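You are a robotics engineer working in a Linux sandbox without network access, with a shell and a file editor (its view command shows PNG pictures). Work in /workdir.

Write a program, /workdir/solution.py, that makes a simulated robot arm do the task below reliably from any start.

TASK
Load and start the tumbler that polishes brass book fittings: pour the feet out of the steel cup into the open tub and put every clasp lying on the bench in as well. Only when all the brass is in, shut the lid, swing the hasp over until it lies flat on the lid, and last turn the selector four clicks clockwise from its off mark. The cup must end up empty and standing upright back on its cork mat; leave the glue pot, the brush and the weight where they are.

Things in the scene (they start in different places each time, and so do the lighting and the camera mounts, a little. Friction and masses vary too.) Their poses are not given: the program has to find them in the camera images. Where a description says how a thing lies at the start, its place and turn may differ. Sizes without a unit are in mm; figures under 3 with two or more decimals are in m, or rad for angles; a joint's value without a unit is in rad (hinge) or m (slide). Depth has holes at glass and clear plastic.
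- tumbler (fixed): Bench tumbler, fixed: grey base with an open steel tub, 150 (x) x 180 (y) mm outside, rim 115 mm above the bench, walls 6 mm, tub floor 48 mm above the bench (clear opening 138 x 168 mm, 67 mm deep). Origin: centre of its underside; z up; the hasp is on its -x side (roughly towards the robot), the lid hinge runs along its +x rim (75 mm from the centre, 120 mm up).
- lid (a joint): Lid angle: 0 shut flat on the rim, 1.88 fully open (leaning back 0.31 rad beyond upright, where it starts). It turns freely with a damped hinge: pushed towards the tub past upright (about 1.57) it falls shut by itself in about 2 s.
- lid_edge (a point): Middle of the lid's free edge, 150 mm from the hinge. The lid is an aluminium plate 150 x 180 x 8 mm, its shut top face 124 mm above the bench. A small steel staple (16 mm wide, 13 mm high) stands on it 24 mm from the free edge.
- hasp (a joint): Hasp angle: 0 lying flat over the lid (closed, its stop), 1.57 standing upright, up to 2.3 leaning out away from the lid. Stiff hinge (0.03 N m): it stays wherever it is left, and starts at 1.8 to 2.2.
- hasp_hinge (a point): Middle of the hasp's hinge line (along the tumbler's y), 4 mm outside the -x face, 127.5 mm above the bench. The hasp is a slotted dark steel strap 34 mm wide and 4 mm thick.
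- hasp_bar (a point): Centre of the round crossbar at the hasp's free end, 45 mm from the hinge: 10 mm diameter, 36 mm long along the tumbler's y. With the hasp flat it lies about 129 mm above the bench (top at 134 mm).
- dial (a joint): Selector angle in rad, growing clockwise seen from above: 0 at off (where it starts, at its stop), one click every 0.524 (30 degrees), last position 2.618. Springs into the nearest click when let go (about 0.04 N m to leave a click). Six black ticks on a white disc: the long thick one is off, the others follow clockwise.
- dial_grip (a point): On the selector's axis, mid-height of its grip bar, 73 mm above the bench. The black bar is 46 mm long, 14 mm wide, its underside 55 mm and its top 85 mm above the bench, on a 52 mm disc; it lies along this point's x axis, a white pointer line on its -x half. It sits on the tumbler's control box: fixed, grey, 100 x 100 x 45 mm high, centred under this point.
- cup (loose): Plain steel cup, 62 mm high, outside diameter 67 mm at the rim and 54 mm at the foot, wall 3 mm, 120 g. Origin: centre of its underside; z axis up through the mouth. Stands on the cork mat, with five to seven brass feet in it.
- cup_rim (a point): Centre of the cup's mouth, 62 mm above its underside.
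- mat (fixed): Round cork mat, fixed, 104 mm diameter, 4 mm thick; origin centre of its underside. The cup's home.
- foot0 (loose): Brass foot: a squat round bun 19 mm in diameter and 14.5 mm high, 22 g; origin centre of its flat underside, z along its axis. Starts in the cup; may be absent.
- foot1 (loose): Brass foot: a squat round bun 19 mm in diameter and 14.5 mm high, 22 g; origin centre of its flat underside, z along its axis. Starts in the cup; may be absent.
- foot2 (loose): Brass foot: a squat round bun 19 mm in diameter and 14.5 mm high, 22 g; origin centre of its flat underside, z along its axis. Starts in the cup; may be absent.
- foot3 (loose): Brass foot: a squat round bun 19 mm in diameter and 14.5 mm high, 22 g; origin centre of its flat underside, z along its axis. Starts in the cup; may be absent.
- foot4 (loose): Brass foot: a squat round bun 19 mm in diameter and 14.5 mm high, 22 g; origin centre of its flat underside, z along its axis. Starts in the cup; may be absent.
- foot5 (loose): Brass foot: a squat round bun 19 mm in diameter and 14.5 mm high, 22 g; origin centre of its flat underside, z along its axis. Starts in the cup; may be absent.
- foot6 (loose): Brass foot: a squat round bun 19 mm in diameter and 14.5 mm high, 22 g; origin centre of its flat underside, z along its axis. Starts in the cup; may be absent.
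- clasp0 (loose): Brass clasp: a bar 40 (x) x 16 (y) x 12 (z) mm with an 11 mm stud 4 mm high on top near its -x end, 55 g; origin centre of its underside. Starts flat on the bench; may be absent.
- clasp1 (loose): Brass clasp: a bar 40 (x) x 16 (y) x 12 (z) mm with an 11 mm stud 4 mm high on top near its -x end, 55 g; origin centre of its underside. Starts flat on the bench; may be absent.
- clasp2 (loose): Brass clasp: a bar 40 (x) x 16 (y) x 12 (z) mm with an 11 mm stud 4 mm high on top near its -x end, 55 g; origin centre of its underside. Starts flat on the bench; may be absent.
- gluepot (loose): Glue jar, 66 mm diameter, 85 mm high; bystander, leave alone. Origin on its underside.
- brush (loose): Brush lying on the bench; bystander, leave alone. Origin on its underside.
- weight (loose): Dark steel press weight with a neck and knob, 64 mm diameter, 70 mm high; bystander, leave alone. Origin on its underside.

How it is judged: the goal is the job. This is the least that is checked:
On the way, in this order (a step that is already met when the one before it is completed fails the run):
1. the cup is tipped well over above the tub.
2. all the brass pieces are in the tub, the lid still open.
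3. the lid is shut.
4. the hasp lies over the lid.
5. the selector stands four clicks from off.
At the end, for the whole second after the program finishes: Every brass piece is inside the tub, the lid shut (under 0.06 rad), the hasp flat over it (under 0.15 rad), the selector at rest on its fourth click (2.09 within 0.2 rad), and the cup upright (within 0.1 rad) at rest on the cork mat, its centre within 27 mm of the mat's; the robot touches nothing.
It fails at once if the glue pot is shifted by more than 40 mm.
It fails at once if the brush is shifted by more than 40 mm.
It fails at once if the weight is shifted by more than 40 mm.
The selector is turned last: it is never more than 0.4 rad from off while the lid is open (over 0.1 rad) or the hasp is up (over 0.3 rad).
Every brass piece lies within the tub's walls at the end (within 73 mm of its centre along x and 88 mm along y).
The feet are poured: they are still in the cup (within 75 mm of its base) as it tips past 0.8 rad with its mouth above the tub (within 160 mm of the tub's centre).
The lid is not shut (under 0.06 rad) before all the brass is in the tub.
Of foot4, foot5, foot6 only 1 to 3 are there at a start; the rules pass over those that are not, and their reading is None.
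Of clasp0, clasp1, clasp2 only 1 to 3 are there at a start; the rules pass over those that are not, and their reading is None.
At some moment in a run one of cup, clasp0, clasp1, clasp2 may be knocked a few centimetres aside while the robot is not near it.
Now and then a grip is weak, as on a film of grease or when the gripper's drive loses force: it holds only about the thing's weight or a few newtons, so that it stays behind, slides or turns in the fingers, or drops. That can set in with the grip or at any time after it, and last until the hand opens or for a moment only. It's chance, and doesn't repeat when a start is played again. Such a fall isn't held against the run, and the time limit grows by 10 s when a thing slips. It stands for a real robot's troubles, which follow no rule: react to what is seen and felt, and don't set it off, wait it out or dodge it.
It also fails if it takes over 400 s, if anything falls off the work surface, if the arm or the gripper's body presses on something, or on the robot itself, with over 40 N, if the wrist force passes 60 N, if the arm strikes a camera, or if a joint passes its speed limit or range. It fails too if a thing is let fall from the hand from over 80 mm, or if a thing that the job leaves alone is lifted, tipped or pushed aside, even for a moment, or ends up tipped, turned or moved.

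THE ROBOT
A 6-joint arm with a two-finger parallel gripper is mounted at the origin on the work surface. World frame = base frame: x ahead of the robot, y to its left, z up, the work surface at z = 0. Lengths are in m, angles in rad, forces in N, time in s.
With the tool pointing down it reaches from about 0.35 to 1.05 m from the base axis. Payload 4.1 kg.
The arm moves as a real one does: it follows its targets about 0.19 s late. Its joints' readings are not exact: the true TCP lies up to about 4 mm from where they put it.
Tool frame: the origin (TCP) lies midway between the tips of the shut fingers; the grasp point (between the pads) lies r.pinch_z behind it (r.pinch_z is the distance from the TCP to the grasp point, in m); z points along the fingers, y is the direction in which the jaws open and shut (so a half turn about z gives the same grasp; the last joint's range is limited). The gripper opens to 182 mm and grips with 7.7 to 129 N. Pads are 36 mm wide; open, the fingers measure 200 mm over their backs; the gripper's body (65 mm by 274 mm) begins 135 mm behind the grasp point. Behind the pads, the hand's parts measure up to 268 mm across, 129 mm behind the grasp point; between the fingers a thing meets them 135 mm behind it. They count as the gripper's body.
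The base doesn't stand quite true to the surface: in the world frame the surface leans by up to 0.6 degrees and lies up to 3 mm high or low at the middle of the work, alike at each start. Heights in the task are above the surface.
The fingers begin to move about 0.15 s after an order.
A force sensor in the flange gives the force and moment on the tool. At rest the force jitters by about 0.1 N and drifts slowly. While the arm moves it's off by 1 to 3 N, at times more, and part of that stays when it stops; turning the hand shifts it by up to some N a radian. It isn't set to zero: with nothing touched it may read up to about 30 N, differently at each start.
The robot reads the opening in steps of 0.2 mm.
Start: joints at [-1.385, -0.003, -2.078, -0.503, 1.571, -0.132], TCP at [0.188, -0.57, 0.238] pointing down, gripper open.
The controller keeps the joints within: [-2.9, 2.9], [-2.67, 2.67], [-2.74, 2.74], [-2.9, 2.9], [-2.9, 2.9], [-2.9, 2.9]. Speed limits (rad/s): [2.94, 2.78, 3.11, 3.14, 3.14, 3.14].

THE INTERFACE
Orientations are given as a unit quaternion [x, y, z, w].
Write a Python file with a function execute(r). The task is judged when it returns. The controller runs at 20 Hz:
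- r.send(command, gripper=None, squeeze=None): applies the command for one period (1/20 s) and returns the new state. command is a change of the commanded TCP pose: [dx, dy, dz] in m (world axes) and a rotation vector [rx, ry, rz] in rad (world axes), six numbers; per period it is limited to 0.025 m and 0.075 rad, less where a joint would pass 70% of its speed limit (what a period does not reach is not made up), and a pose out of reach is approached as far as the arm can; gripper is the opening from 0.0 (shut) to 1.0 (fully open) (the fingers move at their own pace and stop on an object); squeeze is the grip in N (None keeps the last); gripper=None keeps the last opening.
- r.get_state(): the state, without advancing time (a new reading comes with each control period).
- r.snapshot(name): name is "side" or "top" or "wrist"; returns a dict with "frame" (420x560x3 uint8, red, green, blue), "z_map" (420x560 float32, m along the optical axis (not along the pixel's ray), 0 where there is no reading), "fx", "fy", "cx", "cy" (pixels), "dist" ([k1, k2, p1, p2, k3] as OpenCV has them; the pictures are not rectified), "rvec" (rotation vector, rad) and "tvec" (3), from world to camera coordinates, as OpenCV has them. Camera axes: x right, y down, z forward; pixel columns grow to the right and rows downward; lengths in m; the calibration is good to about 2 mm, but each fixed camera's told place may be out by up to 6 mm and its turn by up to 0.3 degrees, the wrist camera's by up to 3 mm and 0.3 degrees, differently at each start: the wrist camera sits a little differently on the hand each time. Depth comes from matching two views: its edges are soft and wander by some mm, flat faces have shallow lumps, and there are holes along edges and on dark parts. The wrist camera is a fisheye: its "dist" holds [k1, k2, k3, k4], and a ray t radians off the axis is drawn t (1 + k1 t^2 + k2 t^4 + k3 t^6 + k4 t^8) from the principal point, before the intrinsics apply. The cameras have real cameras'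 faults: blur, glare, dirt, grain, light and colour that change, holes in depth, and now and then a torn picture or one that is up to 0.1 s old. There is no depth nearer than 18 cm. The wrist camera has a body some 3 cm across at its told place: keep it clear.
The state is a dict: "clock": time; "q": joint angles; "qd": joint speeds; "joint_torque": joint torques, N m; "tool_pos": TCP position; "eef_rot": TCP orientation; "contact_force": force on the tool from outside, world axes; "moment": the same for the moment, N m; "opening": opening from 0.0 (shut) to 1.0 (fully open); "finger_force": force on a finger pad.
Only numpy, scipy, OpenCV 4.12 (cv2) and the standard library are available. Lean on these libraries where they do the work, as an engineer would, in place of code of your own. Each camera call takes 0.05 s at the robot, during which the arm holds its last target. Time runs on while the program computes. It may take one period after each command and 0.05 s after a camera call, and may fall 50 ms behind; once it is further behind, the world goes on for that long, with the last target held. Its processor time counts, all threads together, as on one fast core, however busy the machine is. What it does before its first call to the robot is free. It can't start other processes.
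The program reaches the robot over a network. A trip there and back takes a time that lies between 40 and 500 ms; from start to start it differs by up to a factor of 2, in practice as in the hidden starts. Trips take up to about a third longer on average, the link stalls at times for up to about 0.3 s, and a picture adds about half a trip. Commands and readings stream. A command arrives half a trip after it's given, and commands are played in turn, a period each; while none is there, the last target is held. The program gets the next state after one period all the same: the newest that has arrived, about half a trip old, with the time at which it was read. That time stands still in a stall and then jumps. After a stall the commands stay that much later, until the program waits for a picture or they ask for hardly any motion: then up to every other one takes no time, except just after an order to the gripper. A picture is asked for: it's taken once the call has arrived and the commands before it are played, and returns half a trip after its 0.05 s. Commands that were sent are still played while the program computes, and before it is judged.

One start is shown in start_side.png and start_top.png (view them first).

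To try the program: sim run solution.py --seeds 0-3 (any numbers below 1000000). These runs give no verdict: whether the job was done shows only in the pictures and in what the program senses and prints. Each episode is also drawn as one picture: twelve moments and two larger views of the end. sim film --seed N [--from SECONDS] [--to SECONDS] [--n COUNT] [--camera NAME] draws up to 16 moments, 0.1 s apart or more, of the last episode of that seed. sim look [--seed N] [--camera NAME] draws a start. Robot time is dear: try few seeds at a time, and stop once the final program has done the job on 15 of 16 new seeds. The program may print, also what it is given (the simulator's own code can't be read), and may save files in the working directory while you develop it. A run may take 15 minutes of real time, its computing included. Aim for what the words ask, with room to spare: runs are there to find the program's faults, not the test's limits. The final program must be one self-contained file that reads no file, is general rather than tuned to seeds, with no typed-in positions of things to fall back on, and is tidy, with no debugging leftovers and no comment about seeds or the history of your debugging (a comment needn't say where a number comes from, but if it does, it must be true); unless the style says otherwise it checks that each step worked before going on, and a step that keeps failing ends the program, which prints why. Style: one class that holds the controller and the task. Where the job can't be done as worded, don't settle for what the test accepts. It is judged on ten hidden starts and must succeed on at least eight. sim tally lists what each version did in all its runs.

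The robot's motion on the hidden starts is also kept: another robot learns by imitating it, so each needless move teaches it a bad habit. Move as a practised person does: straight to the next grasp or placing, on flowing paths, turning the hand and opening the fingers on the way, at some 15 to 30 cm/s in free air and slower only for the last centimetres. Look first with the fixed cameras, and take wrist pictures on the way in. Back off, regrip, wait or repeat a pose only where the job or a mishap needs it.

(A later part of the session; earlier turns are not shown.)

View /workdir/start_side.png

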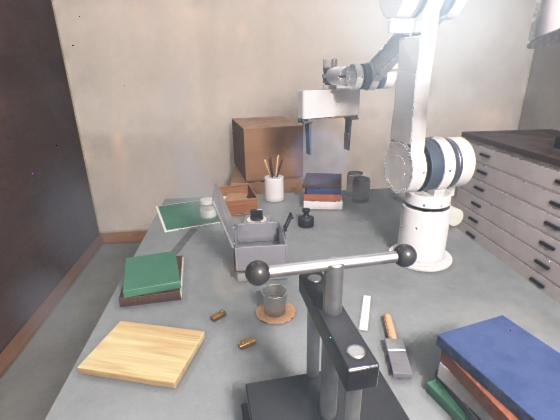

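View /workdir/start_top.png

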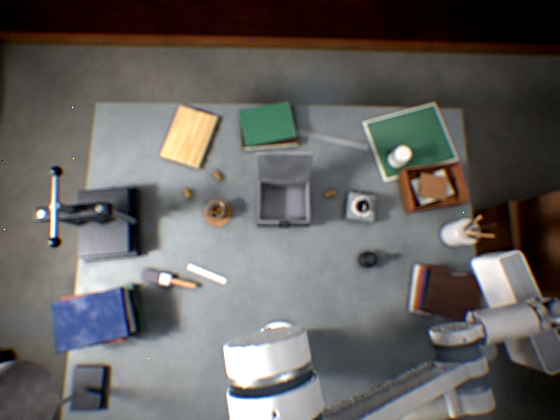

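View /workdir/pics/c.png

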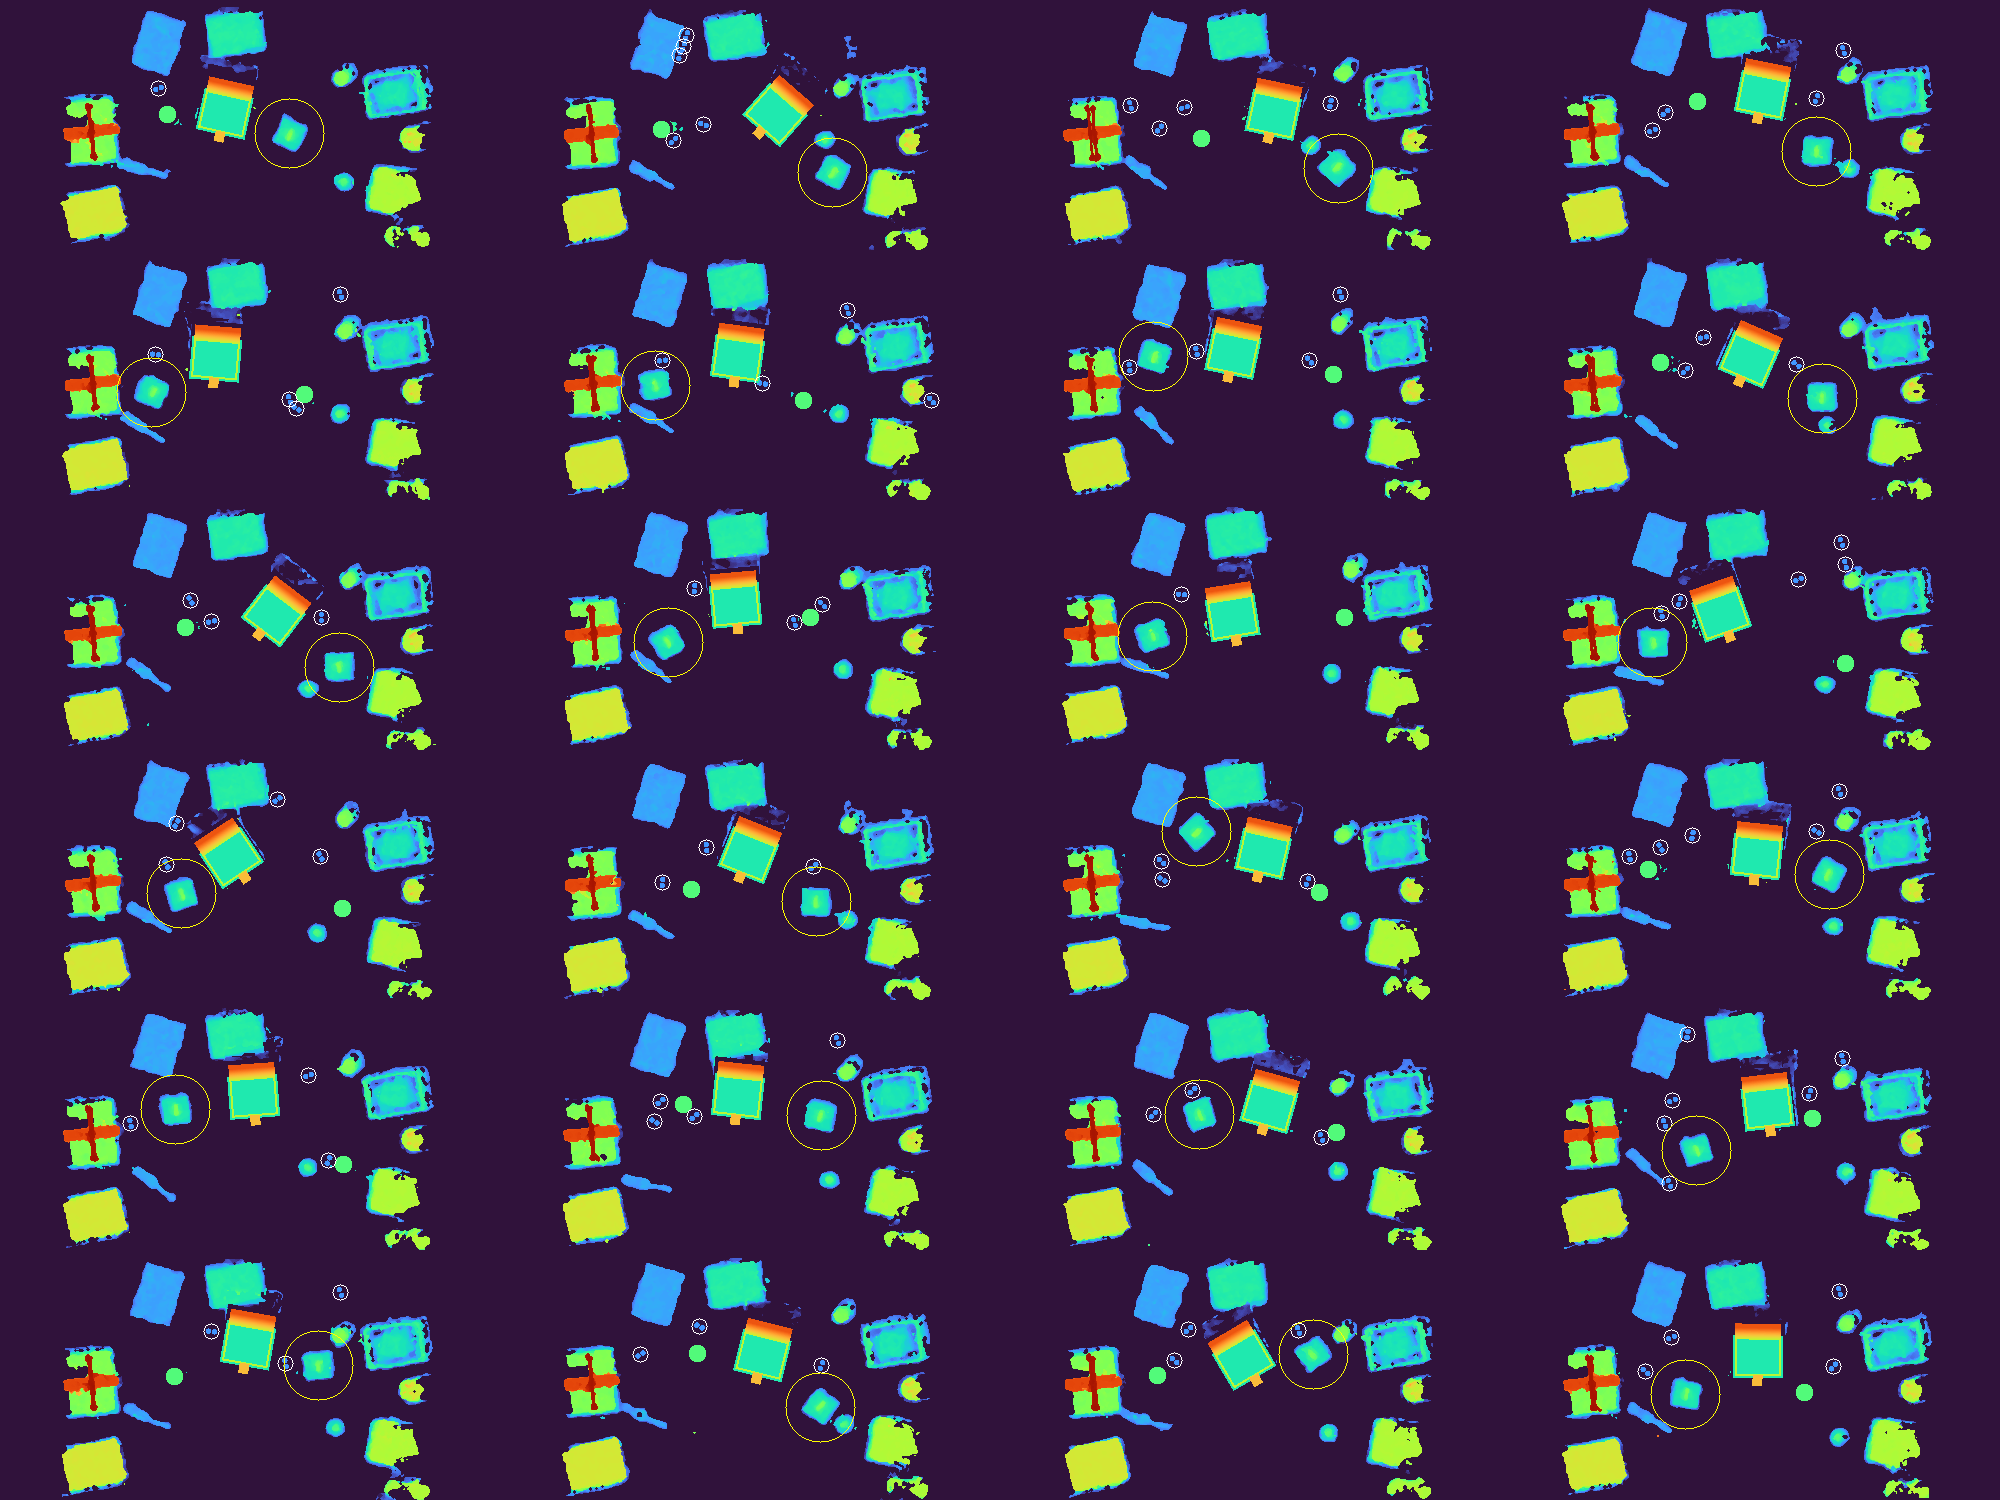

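```bash
cd /workdir; cat > ed.py <<'E'
s=open('solution.py').read()
def rep(a,b):
    global s
    assert s.count(a)==1,(s.count(a),a)
    s=s.replace(a,b)
rep("(q[:, 3] > -1.9) & (u > 0.2))","(q[:, 3] > -1.9) & (u > np.where(v > 0.02, 0.13, 0.25)))")
rep("(link * tool_y).sum(1) * -1","-(link * tool_y).sum(1)")
rep("self.pieces, self.loaded = [], 0","self.pieces, self.loaded = [], 0\n        self.way_out = []\n        self.bench = np.zeros(3)")
rep('plane = getattr(self, "bench", np.zeros(3))\n        sample =','plane, sample = self.bench,')
rep("""        solid = np.maximum(*(cv2.medianBlur(cv2.morphologyEx(
            self.top_heights(view), cv2.MORPH_CLOSE, np.ones((3, 3))), 3) for view in (top, side)))
""","""        from_top, from_side = (cv2.medianBlur(cv2.morphologyEx(
            self.top_heights(view), cv2.MORPH_CLOSE, np.ones((3, 3))), 3) for view in (top, side))
        seen = density > 0.15
        solid = np.maximum(from_top, np.where(seen & (from_top < 0.02), 0, from_side))
""")
rep("""        for view in (top, side):
            self.spot_pieces(view)
""","""        for view in (top, side):
            self.spot_pieces(view)
        self.measure_bar(top)
""")
rep("def find_round_thing(self, heights, density, rings, allowed):","def find_round_thing(self, heights, density, rings, allowed, cap=0.03):")
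rep("np.minimum(np.abs(heights - height), 0.03) + (1 - seen) * 0.012","np.minimum(np.abs(heights - height) / cap, 1) + (1 - seen) * 0.4")
rep("""self.find_round_thing(
            heights, density, ((0, 0.014, 0.022), (0.024, 0.033, 0.042), (0.043, 0.052, 0.004)), free)""","self.find_round_thing(heights, density, CUP_RINGS, free)")
rep("""self.find_round_thing(
            heights, density, ((0, 0.008, 0.075), (0.028, 0.046, 0.046), (0.074, 0.082, 0.0)), free)""","self.find_round_thing(heights, density, DIAL_RINGS, free)")
rep("""        print("misfit", cup_misfit, dial_misfit)  # DEBUG\n""","")
rep("dial_misfit) > 0.013","dial_misfit) > 0.35")
rep("POUR_TILT = 2.2\n","""POUR_TILT = 2.2

# How round things show in depth from above: rings of (inner radius, outer radius, height).
CUP_RINGS = ((0, 0.014, 0.022), (0.024, 0.033, 0.042), (0.043, 0.052, 0.004))
DIAL_RINGS = ((0, 0.008, 0.075), (0.028, 0.046, 0.046), (0.074, 0.082, 0.0))
MAT_RINGS = ((0.036, 0.050, MAT_THICK), (0.054, 0.068, 0.0))
""")
rep('''"""Where the heights best match rings of (inner radius, outer radius, height)."""''','''"""Where the heights best match the rings, and the misfit there from 0 to 1."""''')
rep("""        top.points[:, :2] += self.offset["top"]
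        side.points[:, :2] += self.offset["side"]
""","")
rep("""        self.offset = {"top": np.zeros(2), "side": np.zeros(2)}
        if side_tub is not None:
            half = (side_tub - self.tub)[:2] / 2
            self.offset = {"top": half, "side": -half}
            self.tub[:2] += half
""","""        if side_tub is not None:
            half = (side_tub - self.tub)[:2] / 2
            top.points[:, :2] += half
            side.points[:, :2] -= half
            self.tub[:2] += half
""")
rep("""                along = self.heading(piece.yaw) * (piece.length - piece.width) / 2
                for end in (piece.at - along, piece.at + along):
""","""                along = self.heading(piece.yaw) * (piece.length - piece.width) / 2
                for end in (piece.at - along, piece.at, piece.at + along):
""")
i=s.index("        score = np.where(free & (density > 0.25)")
s=s[:i]+'''        score = np.where(free & (density > 0.25), np.minimum(bump / 0.004, tint / 0.14), 0)
        peaks = (score == cv2.dilate(score, self.disc(0.028))) & (score > 1.15)
        for xy in self.cells[peaks]:
            if all(np.hypot(*(piece.at[:2] - xy)) > 0.03 for piece in self.pieces):
                near = low & (np.hypot(*(view.points[:, :2] - xy).T) < 0.028)
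                weights = (view.yellow[near] - np.median(view.yellow[near])).clip(1e-3) ** 2
                centre, yaw = self.long_axis(view.points[near, :2], weights)
                self.pieces.append(SimpleNamespace(at=np.r_[centre, self.bench_z(centre)], yaw=yaw,
                                                   length=0.04, width=0.016, seen_in=None))

    @staticmethod
    def long_axis(xy, weights=None):
        along = np.linalg.eigh(np.cov(xy.T, aweights=weights))[1][:, 1]
        return np.average(xy, axis=0, weights=weights).astype(float), np.arctan2(along[1], along[0])

    @staticmethod
    def outline(xy):
        """Centre, heading, length and width of the smallest rectangle round the points."""
        centre, (a, b), angle = cv2.minAreaRect(1000 * xy.astype(np.float32))
        return np.array(centre) / 1000, np.radians(angle + 90 * (b > a)), max(a, b) / 1000, min(a, b) / 1000

    def clusters(self, view, chosen, least):
        """Indices of the chosen points, grouped by what hangs together in plan view."""
        index = np.flatnonzero(chosen)
        cells = self.cell_of(view.points[index])
        occupied = np.zeros(GRID_SHAPE, np.uint8)
        occupied[cells] = 1
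        labels = cv2.connectedComponents(occupied)[1][cells]
        return [index[labels == label] for label in np.flatnonzero(np.bincount(labels) >= least)]

    def update_pieces(self, view):
        """Drop the pieces that a wrist picture shows gone, and measure those it shows."""
        cells = self.cell_of(view.points)
        tall = cv2.dilate((self.top_heights(view) > 0.026).astype(np.uint8), self.disc(CELL)) > 0
        low = (view.height > 0.008) & (view.height < 0.026) & (self.open_bench(0) & ~tall)[cells]
        heights, density = self.plan_view(view, view.height, 0.003, view.height < 0.026)
        bare = (density > 2) & (heights < 0.005)
        self.pieces = [piece for piece in self.pieces if not bare[self.cell_of(piece.at)]]
        for index in self.clusters(view, low, 40):
            centre, yaw, length, width = self.outline(view.points[index, :2])
            top, tint = np.percentile(view.height[index], 70), np.median(view.yellow[index])
            clasp_shaped = abs(length - 0.04) < 0.006 and abs(width - 0.016) < 0.005 and abs(top - 0.0125) < 0.003
            brassy = tint > 0.25 and 0.014 < length < 0.07 and 0.011 < width < 0.045 and top > 0.0105
            if tint>.1 or clasp_shaped: print("   blob", centre.round(3), np.round([length, width, top, tint], 4), len(index), clasp_shaped, brassy)  # DEBUG
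            if brassy or (clasp_shaped and tint > 0.04):
                self.pieces = [piece for piece in self.pieces
                               if piece.seen_in is view or np.hypot(*(piece.at[:2] - centre)) > 0.022]
                self.pieces.append(SimpleNamespace(at=np.r_[centre, self.bench_z(centre)], yaw=yaw,
                                                   length=length, width=width, seen_in=view))

    def inspect(self, tub=False):
        """Take a wrist picture and bring the bench, the brass and (if asked) the tumbler up to date."""
        view = self.look()
        self.bench = view.plane
        if tub:
            fitted = self.fit_tub(view, self.tub)
            print("   tub", None if fitted is None else ((fitted - self.tub) * 1000).round(1))  # DEBUG
            if fitted is not None:
                self.tub = fitted
        self.update_pieces(view)
        return view

    @staticmethod
    def cup_profile(points, cup):
        """Distance of points from the cup's axis, and along it from its underside."""
        offset = points - cup.base
        along = offset @ cup.axis
        return np.linalg.norm(offset - along[:, None] * cup.axis, axis=1), along

    def fit_cup(self, points, eye, starts):
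        """Fit the cup's shell from each (middle, axis); return the best and its share of the points."""
        points = points[::len(points) // 350 + 1].astype(float)

        def cup_of(x):
            axis = x[3:] / np.linalg.norm(x[3:])
            return SimpleNamespace(base=x[:3] - CUP_HEIGHT / 2 * axis, axis=axis)

        def distances(x):
            cup = cup_of(x)
            radius, along = self.cup_profile(points, cup)
            outward = points - cup.base - along[:, None] * cup.axis
            inner_face = (outward * (eye - points)).sum(1) < 0
            on_wall = along.clip(0, CUP_HEIGHT)
            wall = CUP_FOOT_R + (CUP_RIM_R - CUP_FOOT_R) * on_wall / CUP_HEIGHT - CUP_WALL * inner_face
            floor = CUP_WALL * ((eye - cup.base) @ cup.axis > 0)
            return np.minimum(np.hypot(radius - wall, along - on_wall),
                              np.hypot((radius - CUP_FOOT_R).clip(0), along - floor))

        fits = []
        for middle, axis in starts:
            fits.append(least_squares(lambda x: np.r_[distances(x), 0.05 * (x[3:] @ x[3:] - 1)],
                                      np.r_[middle, axis], loss="cauchy", f_scale=0.002,
                                      x_scale=[1, 1, 1, 30, 30, 30], max_nfev=25, ftol=1e-3))
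            if (distances(fits[-1].x) < 0.003).mean() > 0.8:
                break
        best = min(fits, key=lambda fit: fit.cost).x
        return cup_of(best), (distances(best) < 0.003).mean()

    def cup_like(self, view, least):
        """Points of the biggest thing standing where the map has none, or None."""
        ground = cv2.dilate(self.fixed_heights(), self.disc(0.008))[self.cell_of(view.points)]
        proud = (view.height > ground + 0.017) & (view.height < 0.14) & self.in_reach[self.cell_of(view.points)]
        groups = [index for index in self.clusters(view, proud, least)
                  if 0.045 < self.outline(view.points[index, :2])[2] < 0.13]
        return view.points[max(groups, key=len)] if groups else None

    def find_cup(self, view):
        """Measure the cup, standing or fallen, and the mat in a wrist picture."""
        points = self.cup_like(view, 400)
        if points is None:
            return False
        summit = np.percentile(points[:, 2], 98)
        middle = np.r_[self.outline(points[:, :2])[0], summit - CUP_HEIGHT / 2]
        lying = [(middle, self.heading(yaw)) for yaw in np.arange(6) * np.pi / 3]
        cup, share = self.fit_cup(points, view.eye, [(middle, UP)] + lying)
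        print("   cup", cup.base.round(4), cup.axis.round(3), round(share, 2), len(points), "prior", self.cup.base.round(4), self.bench_z(cup.base).round(4))  # DEBUG
        if share < 0.5:
            return False
        if not self.mat_measured:
            heights, density = self.plan_view(view, view.height, 0.002, view.height < 0.008)
            mat, misfit = self.find_round_thing(heights, density, MAT_RINGS, self.within(self.mat, 0.07), MAT_THICK)
            print("   mat", mat.round(4), misfit)  # DEBUG
            if misfit < 0.36:
                self.mat, self.mat_measured = mat, True
        if cup.axis[2] > 0.99:
            middle = cup.base + CUP_HEIGHT / 2 * cup.axis
            cup.axis, cup.base = UP, middle - CUP_HEIGHT / 2 * UP
            if np.hypot(*(middle - self.mat)[:2]) < MAT_R:
                cup.base[2] = self.bench_z(middle) + MAT_THICK
        self.cup = cup
        return True

    def check_held_cup(self, view, held):
        """The cup's pose in the tool frame as the picture shows it, and whether brass is in it."""
        axes = self.axes(self.pose)
        local, eye = (view.points - self.pose[:3]) @ axes, (view.eye - self.pose[:3]) @ axes
        middle = held.base + CUP_HEIGHT / 2 * held.axis
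        ground = cv2.dilate(self.fixed_heights(), self.disc(0.008))[self.cell_of(view.points)]
        near = (np.linalg.norm(local - middle, axis=1) < 0.07) & (np.abs(local[:, 1]) < CUP_RIM_R)
        near &= view.height > ground + 0.018
        if near.sum() < 300:
            raise Mishap("the cup is not in the hand")
        starts = [(middle, held.axis)] + [(middle, np.array([np.sin(angle), 0, -np.cos(angle)]))
                                          for angle in np.linspace(-1.4, 1.4, 5)]
        seen, share = self.fit_cup(local[near], eye, starts)
        radius, along = self.cup_profile(local, seen)
        inside = (radius < CUP_FOOT_R - 0.008 + 0.1 * along) & (along > 0.009) & (along < CUP_HEIGHT)
        brass = np.count_nonzero(inside & (view.yellow > 0.2))
        print("   held", (seen.base - held.base).round(4), self.upright_pitch(seen) - self.upright_pitch(held), seen.axis[1].round(3), round(share, 2), near.sum(), "inside", inside.sum(), brass, "gap", self.gap(), self.state["finger_force"])  # DEBUG
        shifted = (np.linalg.norm(seen.base - held.base) > 0.006
                   or abs(self.upright_pitch(seen) - self.upright_pitch(held)) > 0.1)
        return seen if shifted and share > 0.5 else held, brass > 60

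    @staticmethod
    def upright_pitch(held):
        """The hand's pitch at which the held cup stands upright."""
        return np.arctan2(held.axis[0], -held.axis[2])

    def measure_bar(self, view):
        """Centre and heading (up to a half turn) of the selector's bar."""
        near = np.hypot(*(view.points[:, :2] - self.dial[:2]).T) < 0.04
        bar = view.points[near & (view.height > 0.066) & (view.height < BAR_TOP + 0.01), :2]
        if len(bar) < 10:
            raise Mishap("the selector's bar does not show")
        centre, yaw, length, width = self.outline(bar)
        print("   bar", centre.round(4), round(yaw, 3), round(self.long_axis(bar)[1],3), round(length, 4), round(width, 4), len(bar), self.dial.round(4))  # DEBUG
        self.bar_yaw = yaw
        self.dial = np.r_[centre, self.bench_z(centre)]

    def lid_angle(self, view):
        x, y, z = self.to_tub(view.points).T
        plate = (np.abs(y) > 0.03) & (np.abs(y) < TUB_Y - 0.015) & (z > TUB_RIM - 0.02) & (z < 0.29)
        plate &= (x > -TUB_X + 0.012) & (x < 0.13) & (np.hypot(x - TUB_X, z - LID_HINGE_Z) > 0.06)
        if plate.sum() < 200:
            return LID_OPEN
        return np.median(np.arctan2(z[plate] - LID_HINGE_Z - LID_HALF_THICK, TUB_X - x[plate]))

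    def hasp_angle(self, view):
        """Angle of the hasp from the top of its crossbar; None if that does not show."""
        x, y, z = (self.to_tub(view.points) - [HASP_X, 0, HASP_Z]).T
        radius = np.hypot(x, z)
        bar = (np.abs(y) < 0.017) & (radius > HASP_LENGTH - 0.005) & (radius < HASP_LENGTH + 0.008) & (z > 0.001)
        if bar.sum() < 15:
            return None
        return np.median(np.arctan2(z[bar] - HASP_BAR_R, x[bar]))

    # ------------------------------------------------------------------ planning

    def last_pose(self):
        return self.way_out[-1][0] if self.way_out else self.pose

    def go(self, goal, then=(), load=None, **options):
        """One flowing move: out of the last place, over to `goal`, and on through `then`."""
        waypoints = self.way_out + self.route(self.last_pose(), goal, load) + list(then)
        self.way_out = []
        self.move(waypoints, **options)

    def cheapest(self, options, what):
        """The cheapest of (cost, first pose, plan), counting the way there; returns its plan."""
        start, best = self.last_pose(), (np.inf, None)
        ranked = sorted(((cost + self.travel_time(start, pose), cost, pose, plan)
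                         for cost, pose, plan in options if np.isfinite(cost)), key=lambda item: item[0])
        for bound, cost, pose, plan in ranked:
            if bound > best[0] - 0.2:
                break
            way = np.array([start] + [waypoint for waypoint, _ in self.route(start, pose)])
            q, feasible, _ = self.solve_arm(way)
            total = cost + self.travel_time(way[:-1], way[1:]).sum()
            if feasible[2:].all() and np.abs(np.diff(q, axis=0)).max() < 1.5 and total < best[0]:
                best = total, plan
        if best[1] is None:
            raise Mishap(f"there is no free way to {what}")
        print("   plan", what, round(best[0], 1))  # DEBUG
        return best[1]

    def pour_plans(self, held):
        """(cost, poses) for tipping the held cup along the tub, to either side, as low as is free."""
        middle = held.base + CUP_HEIGHT / 2 * held.axis
        tips = np.vstack([self.cup_points(held), self.finger_points(2 * CUP_RIM_R)])
        tilts = np.linspace(0, POUR_TILT, 19)
        advance = np.interp(tilts, [0, 1.0, POUR_TILT], [-0.08, -0.03, -0.018])
        plans = []
        for turn in (1.3, 1.57, 1.8, 2.0, -1.3, -1.57, -1.8, -2.0):
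            yaw = self.tub[3] + turn
            poses = np.array([self.pose_with(self.from_tub(-0.008, 0, 0.15) + along * self.heading(yaw), yaw,
                                             self.upright_pitch(held) - tilt, middle)
                              for tilt, along in zip(tilts, advance)])
            lift = self.lift_needed(poses, tips, 0.012, 0.012).clip(0)
            poses[:, 2] += self.arch(tilts, lift)
            if self.solve_arm(poses)[1].all():
                plans.append((60 * lift[tilts > 1.6].max() + 15 * lift.max(), poses))
        return plans

    def held_cup(self, pose):
        axes = self.axes(pose)
        return SimpleNamespace(base=(self.cup.base - pose[:3]) @ axes, axis=self.cup.axis @ axes)

    def backed_off(self, pose, distance, height):
        return np.r_[pose[:3] - distance * self.axes(pose)[:, 2] + height * UP, pose[3:]]

    def plan_cup_grasp(self):
        """A grasp leaning far back, so that the pour ends with the hand still above the cup."""
        self.build_map(cup=False)
        axis, in_tool = self.cup.axis, (0, 0, -self.r.pinch_z)
        point = self.cup.base + 0.031 * axis
        if axis[2] > 0.95:
            yaws = self.pose[3] + np.arange(36) * np.pi / 18
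            angles = [(yaw, pitch) for yaw in yaws for pitch in ((0.3, 1.05) if self.poured else (0.9, 1.05))]
        else:
            towards, tilt = np.arctan2(axis[1], axis[0]), np.arccos(axis[2])
            angles = [(towards + flip * np.pi, sign * (pitch - tilt))
                      for flip, sign in ((0, 1), (1, -1)) for pitch in (0.6, 0.8, 1.0, 1.15, 1.3)]
        poses = np.array([self.pose_with(point, yaw, pitch, in_tool) for yaw, pitch in angles])
        views = np.array([self.backed_off(pose, 0.09, 0.03) for pose in poses])
        costs = np.maximum(self.crowding(poses, 0.092), self.crowding(views, 0.092))
        if axis[2] > 0.95 and not self.poured:
            pours = self.pour_plans(self.held_cup(poses[1]))
            if not pours:
                raise Mishap("there is no room to pour")
            costs += np.min([cost + 2 * self.travel_time(poses, pour[0]) for cost, pour in pours], axis=0)
            costs += 8 * (1.05 - poses[:, 4])
        else:
            costs += 4 * np.abs([self.upright_pitch(self.held_cup(pose)) for pose in poses]).clip(1.05)
        self.build_map()
        return self.cheapest(zip(costs, views, zip(poses, views)), "the cup")

    def plan_piece_grasp(self, piece):
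        """Across the piece if there is room, else end to end or with the hand leaning."""
        self.build_map(skip=piece)
        beside_mat = np.hypot(*(piece.at - self.mat)[:2]) < MAT_R + 0.035
        point = piece.at + (0.0055 if beside_mat else 0.003) * UP
        options = []
        for turn, width, price in ((0, piece.width, 0), (np.pi / 2, piece.length, 1.5)):
            poses = np.array([self.pose_with(point + PAD_HALF * abs(np.sin(pitch)) * UP, piece.yaw + turn + flip, pitch)
                              for flip in (0, np.pi) for pitch in (0, 0.2, -0.2)])
            views = np.array([self.view_pose(pose, 0.075) for pose in poses])
            for jaw, tight in ((width + 0.024, 0), (width + 0.012, 1)):
                costs = self.crowding(poses, jaw) + price + tight + 12 * np.abs(poses[:, 4])
                costs += 0.5 * self.turn_time(np.c_[poses[:, :3], poses[:, 3] - self.tub[3], poses[:, 4]])
                options += [(cost, view, (pose, view, jaw, width)) for cost, pose, view in zip(costs, poses, views)]
        return self.cheapest(options, "a piece of brass")

    def view_pose(self, pose, height):
        """Above a grasp and a little behind it, so that the fingers do not hide the thing."""
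        return np.r_[pose[:3] + height * UP - 0.025 * self.heading(pose[3]), pose[3:]]

    def plan_dial_stroke(self, clicks):
        """The grip, on the bar's sides or ends, that turns the most of `clicks` in one free sweep."""
        box, self.clutter = self.clutter, np.where(self.within(self.dial, 0.045), self.clutter.clip(0, BOX_TOP),
                                                   self.clutter)
        self.build_map()
        self.clutter, options = box, []
        for quarter in range(4):
            pose = self.pose_with(self.dial + 0.066 * UP, self.bar_yaw + quarter * np.pi / 2)
            width = BAR_LENGTH if quarter % 2 else BAR_WIDTH
            for count in range(1, abs(clicks) + 1):
                turn = np.sign(clicks) * count * CLICK
                sweep = np.linspace(pose, pose - [0, 0, 0, turn, 0], 4 * count + 1)
                if np.abs(np.diff(self.solve_arm(sweep)[0], axis=0)).max() < 1:
                    cost = self.crowding(sweep, width + 0.024).max() + 1.5 * (quarter % 2)
                    cost += 4 * (count < abs(clicks)) + abs(clicks) - count
                    options.append((cost, self.raised(pose, 0.06), (pose, turn, width)))
        self.build_map()
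        return self.cheapest(options, "the selector")

    # ---------------------------------------------------------------------- task

    def attempt(self, step, tries=4):
        """Run a step, again after each mishap; end the job if it keeps failing."""
        for _ in range(tries):
            try:
                return step()
            except Mishap as mishap:
                reason = mishap
                print(f"{self.state['clock']:.1f} s: {step.__name__}: {mishap}")
        raise GiveUp(f"{step.__name__} failed {tries} times, last because {reason}")

    def search_cup(self):
        """Find a cup that is not where it was: from here, then from above it."""
        if self.find_cup(self.inspect()):
            return
        points = self.cup_like(self.look("top"), 80)
        place = self.pose[:3] if points is None else points.mean(0)
        self.build_map()
        self.go(self.pose_with(np.r_[place[:2], 0.28], self.tub[3]), jaw=0.12)
        if not self.find_cup(self.inspect()):
            raise Mishap("the cup is not to be seen")

    def take_cup(self):
        """Grasp the cup; returns its pose in the tool frame."""
        for _ in range(3):
            pose, view = self.plan_cup_grasp()
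            self.go(view, jaw=0.092, jaw_at=0.3)
            if not self.find_cup(self.inspect()):
                self.search_cup()
                continue
            pose, view = self.plan_cup_grasp()
            if self.travel_time(self.pose, view) < 0.35:
                break
        else:
            raise Mishap("the cup keeps moving out of the grasp's way")
        self.move([(self.backed_off(pose, 0.055, 0.012), NEAR), (self.backed_off(pose, 0.012, 0), NEAR), (pose, SLOW)])
        width = self.grip(60)
        print("   grip", width, self.state["finger_force"], self.pose.round(3))  # DEBUG
        if abs(width - CUP_FOOT_R - CUP_RIM_R) > 0.012:
            raise Mishap("the fingers missed the cup")
        self.way_out = [(self.raised(pose, 0.03), NEAR)]
        return self.held_cup(pose)

    def pour(self, held):
        """Tip the cup over the tub until it is seen to be empty; returns the cup's pose in the hand."""
        self.build_map(cup=False)
        plans = self.pour_plans(held)
        if not plans:
            return held
        poses = self.cheapest([(cost, poses[0], poses) for cost, poses in plans], "the pour")
        self.go(poses[0], load=self.cup_points(held), holding=0.045)
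        held, _ = self.check_held_cup(self.inspect(tub=True), held)
        self.build_map(cup=False)
        plans = [(cost + self.travel_time(self.pose, poses[0]), poses) for cost, poses in self.pour_plans(held)
                 if abs(poses[0, 3] - self.pose[3]) < 0.6]
        if not plans:
            return held
        poses = min(plans, key=lambda plan: plan[0])[1]
        print("   pour", poses[[0, 6, 12, -1]].round(3), self.tub.round(3))  # DEBUG
        self.move([(pose, NEAR) for pose in poses], holding=0.045)
        self.pause(0.3)
        for further in (0.12, 0.12, 0.0):
            held, brass_left = self.check_held_cup(self.inspect(), held)
            tipped = self.upright_pitch(held) - self.pose[4] > POUR_TILT - 0.4
            self.poured = tipped and not brass_left
            if self.poured or not tipped or not further:
                break
            self.move([(self.pose + [0, 0, 0.008, 0, -further], NEAR)], holding=0.045)
            self.pause(0.4)
        if tipped:
            self.way_out = [(pose, FAST) for pose in poses[::-1][:9]]
        else:
            self.way_out = [(self.raised(self.pose, 0.04), NEAR)]
        return held

    def set_cup_down(self, held, yaw):
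        """Stand the cup in the middle of the mat, near the heading `yaw`, and let go."""
        self.build_map(cup=False)
        home = self.mat + (MAT_THICK + 0.0007) * UP
        for _ in range(4):
            poses = np.array([self.pose_with(home, yaw + turn, self.upright_pitch(held), held.base)
                              for turn in np.arange(36) * np.pi / 18])
            views = np.array([self.backed_off(pose, 0.06, 0.03) for pose in poses])
            costs = np.maximum(self.crowding(poses, 0.088), self.crowding(views, 0.088))
            pose = self.cheapest(zip(costs, self.raised(poses, 0.03), poses), "the mat")
            self.go(self.raised(pose, 0.03), load=self.cup_points(held), holding=0.045)
            before, (held, _) = held, self.check_held_cup(self.inspect(), held)
            pose = self.pose_with(home, pose[3], self.upright_pitch(held), held.base)
            if abs(self.upright_pitch(held) - self.upright_pitch(before)) < 0.15:
                break
            yaw, self.way_out = pose[3], [(self.raised(self.pose, 0.02), NEAR)]
        self.move([(self.raised(pose, 0.01), NEAR), (pose, SLOW / 2)])
        self.pause(0.1)
        print("   down", self.state["contact_force"].round(1))  # DEBUG
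        self.release(0.088)
        self.cup = SimpleNamespace(base=self.mat + MAT_THICK * UP, axis=UP)
        self.way_out = [(self.backed_off(pose, 0.02, 0.008), NEAR), (self.backed_off(pose, 0.06, 0.04), FAST)]

    def handle_cup(self):
        """Pour the feet out if they are still in the cup, and stand it on its mat."""
        if self.cup_lost:
            self.search_cup()
            self.cup_lost = False
        try:
            held = self.take_cup()
            yaw = self.pose[3]
            if not self.poured:
                held = self.pour(held)
            self.set_cup_down(held, yaw)
        except Mishap:
            self.cup_lost = True
            if self.jaw < 0.08:
                self.release(0.092)
                self.pause(0.4)
                self.way_out = [(self.backed_off(self.pose, 0.04, 0.04), NEAR)]
            raise
        if not self.poured:
            raise Mishap("the cup was not emptied")

    def keep_cup_home(self):
        """Check in the top picture that the cup stands on its mat, and put it back if not."""
        for _ in range(3):
            top = self.look("top")
            heights, density = self.plan_view(top, top.height, 0.003)
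            place, misfit = self.find_round_thing(heights, density, CUP_RINGS, self.within(self.mat, 0.12))
            print("   home", (place - self.mat).round(3), misfit)  # DEBUG
            if misfit < 0.38 and np.hypot(*(place - self.mat)[:2]) < 0.017:
                return
            print(f"{self.state['clock']:.1f} s: the cup is not seen on the middle of its mat")
            self.cup_lost = misfit >= 0.38
            self.cup.base = place + MAT_THICK * UP
            self.attempt(self.handle_cup)
            self.build_map()
            self.go(self.pose_with(np.r_[self.dial[:2], 0.2], self.tub[3]))
        raise GiveUp("the cup does not stay on its mat")

    def respot_pieces(self):
        for name in ("top", "side"):
            self.spot_pieces(self.look(name))

    def load_piece(self):
        """Carry the nearest piece of brass from the bench into the tub."""
        if not self.pieces:
            return
        piece = min(self.pieces, key=lambda piece: np.linalg.norm(piece.at - self.last_pose()[:3]))
        for _ in range(3):
            pose, view, jaw, width = self.plan_piece_grasp(piece)
            self.go(view, jaw=jaw, jaw_at=0.4)
            picture = self.inspect()
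            near = [other for other in self.pieces
                    if other.seen_in is picture and np.linalg.norm(other.at - piece.at) < 0.1]
            if not near:
                self.pieces = [other for other in self.pieces if other is not piece]
                self.respot_pieces()
                raise Mishap("the brass is not where it was seen")
            piece = min(near, key=lambda other: np.linalg.norm(other.at - piece.at))
            pose, view, jaw, width = self.plan_piece_grasp(piece)
            if self.travel_time(self.pose, view) < 0.4:
                break
        self.move([(self.raised(pose, 0.04), FAST), (self.raised(pose, 0.012), NEAR), (pose, SLOW)], jaw=jaw)
        self.way_out = [(self.raised(pose, 0.025), NEAR)]
        held = self.grip(30)
        print("   grip", held, self.state["finger_force"], self.state["contact_force"].round(1), self.pose.round(3))  # DEBUG
        if not 0.008 < held < width + 0.008:
            self.release(jaw)
            raise Mishap("the fingers missed the brass")
        self.pieces = [other for other in self.pieces if other is not piece]

        side = np.sign(self.to_tub(piece.at)[1])
        poses = np.array([self.pose_with(self.from_tub(-0.015, side * 0.03 * (1 - self.loaded % 3), TUB_FLOOR + 0.04),
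                                         pose[3] + turn) for turn in np.arange(24) * np.pi / 12])
        drop = self.cheapest(zip(self.crowding(poses, held + 0.012), self.raised(poses, 0.06), poses), "the tub")
        try:
            self.go(self.raised(drop, 0.06), [(drop, NEAR)], holding=0.007)
        except Mishap:
            self.release(jaw)
            self.way_out = [(self.raised(self.pose, 0.02), NEAR)]
            self.inspect()
            self.respot_pieces()
            raise
        self.release(held + 0.012)
        self.loaded += 1
        self.way_out = [(self.raised(drop, 0.06), FAST)]

    def load_brass(self):
        """Load every piece, until a view from above the tub shows none left on the bench."""
        for _ in range(16):
            if self.pieces:
                self.attempt(self.load_piece, tries=5)
                continue
            self.build_map()
            self.go(self.pose_with(self.from_tub(-0.03, 0, 0.29), self.tub[3]), jaw=0.05, jaw_at=0.5)
            self.inspect(tub=True)
            if not self.pieces:
                return
        raise GiveUp("there is still brass on the bench")

    def tub_pose(self, x, z):
        return self.pose_with(self.from_tub(x, 0, z), self.tub[3])

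    def shut_lid(self):
        """Draw the lid past upright with the fingers either side of its staple, and watch it fall."""
        over, behind, drawn = self.tub_pose(0.135, 0.29), self.tub_pose(0.165, 0.243), self.tub_pose(0.055, 0.243)
        self.go(self.tub_pose(0.0, 0.29), [
            (over, FAST), (self.raised(behind, 0.035), FAST), (behind, NEAR), (drawn, NEAR),
            (self.tub_pose(0.03, 0.29), FAST), (self.tub_pose(-0.05, 0.285), FAST),
            (self.tub_pose(-0.125, 0.225), FAST)], jaw=0.05)
        self.step(self.pose, 0.014)
        for _ in range(6):
            view = self.look()
            angle = self.lid_angle(view)
            print("   lid", angle, self.hasp_angle(view), self.state["clock"])  # DEBUG
            if angle < 0.04:
                self.lid_open = False
                fitted = self.fit_tub(view, self.tub)
                print("   tub", None if fitted is None else ((fitted - self.tub) * 1000).round(1))  # DEBUG
                x, y, z = self.to_tub(view.points).T
                plate = (np.abs(x + 0.02) < 0.04) & (np.abs(np.abs(y) - 0.05) < 0.02)
                print("   lidz", np.median(z[plate]))  # DEBUG
                self.tub[2] += np.median(z[plate]) - LID_HINGE_Z - LID_HALF_THICK
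                return
        self.way_out = [(self.tub_pose(-0.1, 0.29), FAST)]
        raise Mishap(f"the lid stands at {angle:.2f} rad")

    def close_hasp(self):
        """Push the crossbar past upright with the fingers' edge, then lay it down under their tips."""
        # Path of the fingertips' leading edge, relative to the hasp's hinge.
        edge = [(-0.05, 0.05, FAST), (-0.047, 0.028, NEAR), (-0.02, 0.034, NEAR), (-0.005, 0.038, 0.1),
                (0.007, 0.040, 0.1), (0.0165, 0.043, 0.1), (0.028, 0.041, 0.1), (0.045, 0.031, 0.1),
                (0.062, 0.019, 0.1), (0.071, 0.012, SLOW), (0.072, HASP_FLAT_TOP - HASP_Z, SLOW / 3)]
        path = [(self.tub_pose(HASP_X + x - PAD_HALF, HASP_Z + z), speed) for x, z, speed in edge]
        self.way_out = [(self.tub_pose(-0.14, 0.205), FAST)]
        f0 = self.state["contact_force"]  # DEBUG
        self.move(self.way_out + path, jaw=0.014)
        self.way_out = []
        self.pause(0.15)
        print("   press", (self.state["contact_force"] - f0).round(1))  # DEBUG
        self.move([(self.raised(self.pose, 0.025), NEAR), (self.tub_pose(-0.07, 0.205), FAST)])
        view = self.look()
        angle = self.hasp_angle(view)
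        print("   hasp", angle, self.lid_angle(view))  # DEBUG
        if angle is None or angle > 0.1:
            raise Mishap("the hasp is not seen lying flat")

    def clicks_turned(self):
        return round(((self.off_yaw - self.bar_yaw + CLICK / 2) % np.pi) / CLICK - 0.5)

    def turn_selector(self):
        """Turn the bar clockwise until the picture shows it four clicks from where it stood."""
        for _ in range(5):
            self.measure_bar(self.inspect())
            if self.off_yaw is None:
                self.off_yaw = self.bar_yaw
            if self.clicks_turned() == 4:
                return
            pose, turn, width = self.plan_dial_stroke(4 - self.clicks_turned())
            self.go(self.raised(pose, 0.045), [(self.raised(pose, 0.022), NEAR), (pose, 0.1)], jaw=width + 0.024)
            held = self.grip(12)
            print("   grip", held, self.state["contact_force"].round(1), turn)  # DEBUG
            turned = pose - [0, 0, 0, turn, 0]
            self.way_out = [(self.raised(pose, 0.04), NEAR)]
            if abs(held - width) > 0.008:
                self.release(width + 0.024)
                self.go(self.view_pose(pose, 0.07))
                raise Mishap("the fingers missed the selector's bar")
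            self.way_out = []
            self.move([(turned, NEAR)])
            print("   turned", self.gap(), self.state["contact_force"].round(1))  # DEBUG
            self.release(width + 0.024)
            self.move([(self.raised(turned, 0.035), NEAR), (self.view_pose(turned, 0.07), FAST)])
        raise GiveUp("the selector does not come to its fourth click")

    def approach_selector(self):
        pose, _, width = self.plan_dial_stroke(4)
        self.go(self.view_pose(pose, 0.07), jaw=width + 0.024, jaw_at=0.3)

    def run(self):
        try:
            self.attempt(self.survey)
            self.attempt(self.handle_cup, tries=5)
            self.attempt(self.load_brass)
            self.attempt(self.shut_lid, tries=3)
            self.attempt(self.close_hasp, tries=3)
            self.attempt(self.approach_selector)
            self.keep_cup_home()
            self.attempt(self.turn_selector)
            self.keep_cup_home()
            print(f"done at {self.state['clock']:.1f} s: feet poured, {self.loaded} more piece(s) loaded")
        except GiveUp as reason:
            print(f"stopped: {reason}")


def execute(r):
    TumblerJob(r).run()
'''
rep("self.lid_open, self.poured = True, False","self.lid_open, self.poured, self.cup_lost = True, False, False\n        self.off_yaw = None")
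open('solution.py','w').write(s)
E
python3 ed.py
cat > t2.py <<'E'
from t1 import *
import io,contextlib
for i,f in enumerate(fs):
    j=S.TumblerJob(Fake(pickle.load(open(f,'rb'))));o=io.StringIO()
    with contextlib.redirect_stdout(o):
      try:
        j.survey();t=time.process_time();p,v=j.plan_cup_grasp();t=time.process_time()-t
        held=j.held_cup(p);j.pose=p;j.build_map(cup=False);pl=j.cheapest([(c,q[0],q) for c,q in j.pour_plans(held)],'pour')
        res=[len(j.pieces),'cup',p[[0,1,3,4]],round(t,2),'pour',round(pl[0,3]-j.tub[3],2),pl[[0,6,12,-1],2]]
        j.pose=j.tub_pose(-.03,.29)
        for pc in j.pieces:
            a=j.plan_piece_grasp(pc);res+=[(round(a[0][4].item(),1),a[2])]
        j.lid_open=False;a=j.plan_dial_stroke(4);res+=['dial',round(a[1]/S.CLICK),a[2]]
      except S.Mishap as e:res=[e]
    print(i,*res,[l.split()[-1] for l in o.getvalue().splitlines() if 'plan' in l],[l for l in o.getvalue().splitlines() if 'bar' in l][0][22:55])
E
OMP_NUM_THREADS=1 python3 t2.py
```

```text
0 there is no free way to the cup []  2.806 2.723 0.0466 0.0199 61 [ 0
1 1 cup [0.457 0.359 2.412 1.05 ] 0.05 pour 2.0 [0.19  0.18  0.177 0.178] (0.0, 0.04) dial 4 0.014 ['12.1', '5.2', '2.2', '1.4']  2.647 2.573 0.0477 0.0218 76 [ 0
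2 3 cup [ 0.425  0.184 -1.951  0.9  ] 0.06 pour -1.8 [0.158 0.172 0.184 0.154] (0.0, 0.04) (0.0, 0.064) (0.0, 0.04) dial 4 0.014 ['14.6', '4.3', '2.2', '4.2', '2.2', '1.4']  2.352 2.418 0.0469 0.023 76 [ 0.
3 3 cup [ 0.571  0.2   -2.126  0.9  ] 0.06 pour -1.8 [0.149 0.163 0.179 0.144] (0.0, 0.04) (0.0, 0.04) (0.0, 0.064) dial 4 0.014 ['9.5', '4.9', '2.5', '2.1', '3.8', '1.3']  3.135 3.121 0.0442 0.0214 65 [ 0
4 1 cup [ 0.407 -0.212  1.19   0.9  ] 0.05 pour 2.0 [0.183 0.179 0.18  0.186] (0.0, 0.04) dial 2 0.046 ['10.2', '5.0', '2.4', '9.8'] .808 2.682 0.0417 0.0221 66 [ 0.4
5 1 cup [ 0.383 -0.208  1.19   0.9  ] 0.05 pour 1.8 [0.147 0.161 0.174 0.144] (0.0, 0.052000000000000005) dial 2 0.046 ['8.9', '4.4', '4.4', '9.6'] .061 -2.975 0.0389 0.0162 47 [ 0.
6 2 cup [ 0.491 -0.33   0.667  0.9  ] 0.05 pour 2.0 [0.198 0.19  0.189 0.192] (0.0, 0.04) (0.0, 0.052000000000000005) dial 4 0.014 ['9.7', '5.3', '2.1', '6.3', '1.3'] .105 2.971 0.0434 0.0269 71 [0.55
7 2 cup [0.524 0.361 2.587 1.05 ] 0.05 pour 2.0 [0.204 0.189 0.181 0.178] (0.0, 0.04) (0.0, 0.04) dial 4 0.014 ['11.9', '5.2', '3.0', '1.8', '1.4']  0.038 3.124 0.0467 0.0183 64 [ 0
8 3 cup [0.466 0.263 2.238 0.9  ] 0.06 pour 2.0 [0.182 0.179 0.182 0.19 ] (0.0, 0.04) (-0.2, 0.064) (0.0, 0.04) dial 4 0.014 ['12.2', '5.4', '1.6', '6.1', '2.2', '1.6']  0.297 -2.982 0.0427 0.0235 74 [ 
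9 3 cup [ 0.517 -0.236  1.016  1.05 ] 0.06 pour 1.8 [0.153 0.166 0.174 0.147] (0.0, 0.064) (0.0, 0.028) (0.0, 0.064) dial 4 0.014 ['8.0', '4.4', '4.2', '3.4', '6.0', '1.3'] .566 -2.631 0.0449 0.0197 61 [0.4
10 1 cup [ 0.507 -0.388 -2.126  1.05 ] 0.05 pour -2.0 [0.19  0.179 0.174 0.174] (0.0, 0.04) dial 2 0.046 ['9.9', '5.2', '2.7', '9.4'] .175 -2.816 0.0351 0.0165 42 [ 0.
11 3 cup [ 0.32  -0.39  -2.475  1.05 ] 0.06 pour -2.0 [0.204 0.189 0.179 0.175] (0.0, 0.064) (-0.2, 0.052000000000000005) (0.0, 0.04) dial 3 0.046 ['9.7', '5.6', '4.5', '11.2', '2.6', '8.9'] .162 -3.025 0.0461 0.0201 67 [0.4
12 3 cup [ 0.341 -0.379 -2.3    1.05 ] 0.06 pour -2.0 [0.202 0.19  0.182 0.181] (0.0, 0.064) (0.0, 0.04) (-0.2, 0.064) dial 4 0.014 ['9.2', '5.3', '4.2', '1.6', '14.7', '1.1'] .298 -2.81 0.0492 0.0189 66 [0.40
13 there is no free way to the cup []  0.016 3.095 0.0478 0.0184 65 [ 0
14 3 cup [ 0.415 -0.272  1.19   0.9  ] 0.06 pour 1.8 [0.153 0.167 0.18  0.15 ] (0.0, 0.04) (0.0, 0.04) (0.0, 0.064) dial 4 0.014 ['8.8', '4.3', '2.9', '2.7', '5.6', '2.6'] .427 2.355 0.0448 0.0229 62 [0.65
15 3 cup [0.496 0.409 2.587 1.05 ] 0.06 pour 2.0 [0.203 0.19  0.182 0.179] (0.0, 0.04) (0.0, 0.04) (0.0, 0.04) dial 4 0.014 ['12.2', '5.3', '1.9', '2.0', '2.2', '1.3']  2.66 2.666 0.0459 0.0243 67 [ 0.
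16 1 cup [ 0.315 -0.381 -2.649  1.05 ] 0.05 pour -2.0 [0.197 0.186 0.18  0.179] (0.0, 0.04) dial 4 0.014 ['9.0', '5.2', '2.3', '1.3'] .292 -2.906 0.0456 0.0194 60 [0.5
17 2 cup [ 0.561  0.256 -1.951  0.9  ] 0.05 pour -1.8 [0.152 0.167 0.181 0.147] (0.0, 0.04) (0.0, 0.04) dial 4 0.014 ['9.7', '4.5', '2.2', '2.3', '1.4']  2.905 2.867 0.0441 0.0208 58 [ 0
18 2 cup [ 0.457 -0.34   1.016  0.9  ] 0.05 pour 1.8 [0.152 0.167 0.179 0.149] (0.0, 0.04) (-0.2, 0.028) dial 4 0.014 ['9.2', '4.4', '2.2', '7.1', '1.3'] .403 -2.743 0.0442 0.0205 61 [0.5
19 there is no free way to the selector ['10.5', '7.8', '1.8', '2.6', '4.7'] .486 -2.73 0.0478 0.0182 61 [0.38
20 2 cup [0.472 0.308 2.063 0.9  ] 0.06 pour 1.8 [0.145 0.161 0.179 0.142] (-0.2, 0.064) (0.0, 0.04) dial 4 0.014 ['16.4', '5.9', '9.6', '3.0', '1.3']  3.109 -3.042 0.0454 0.0197 54 [ 
21 3 cup [ 0.563  0.2   -2.126  0.9  ] 0.06 pour -1.8 [0.153 0.167 0.181 0.148] (0.2, 0.04) (0.0, 0.04) (0.0, 0.04) dial 4 0.014 ['9.6', '4.7', '3.7', '2.5', '2.3', '1.4']  2.339 2.408 0.047 0.0208 71 [ 0.
22 there is no free way to pour ['48.5']  0.824 -2.403 0.0393 0.0226 57 [ 
23 3 cup [ 0.417 -0.212  1.016  1.05 ] 0.06 pour 1.8 [0.154 0.168 0.184 0.148] (0.0, 0.04) (0.0, 0.04) (0.0, 0.04) dial 4 0.014 ['9.4', '5.1', '3.0', '1.8', '2.8', '1.3'] .969 3.003 0.0441 0.0168 59 [0.40
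```

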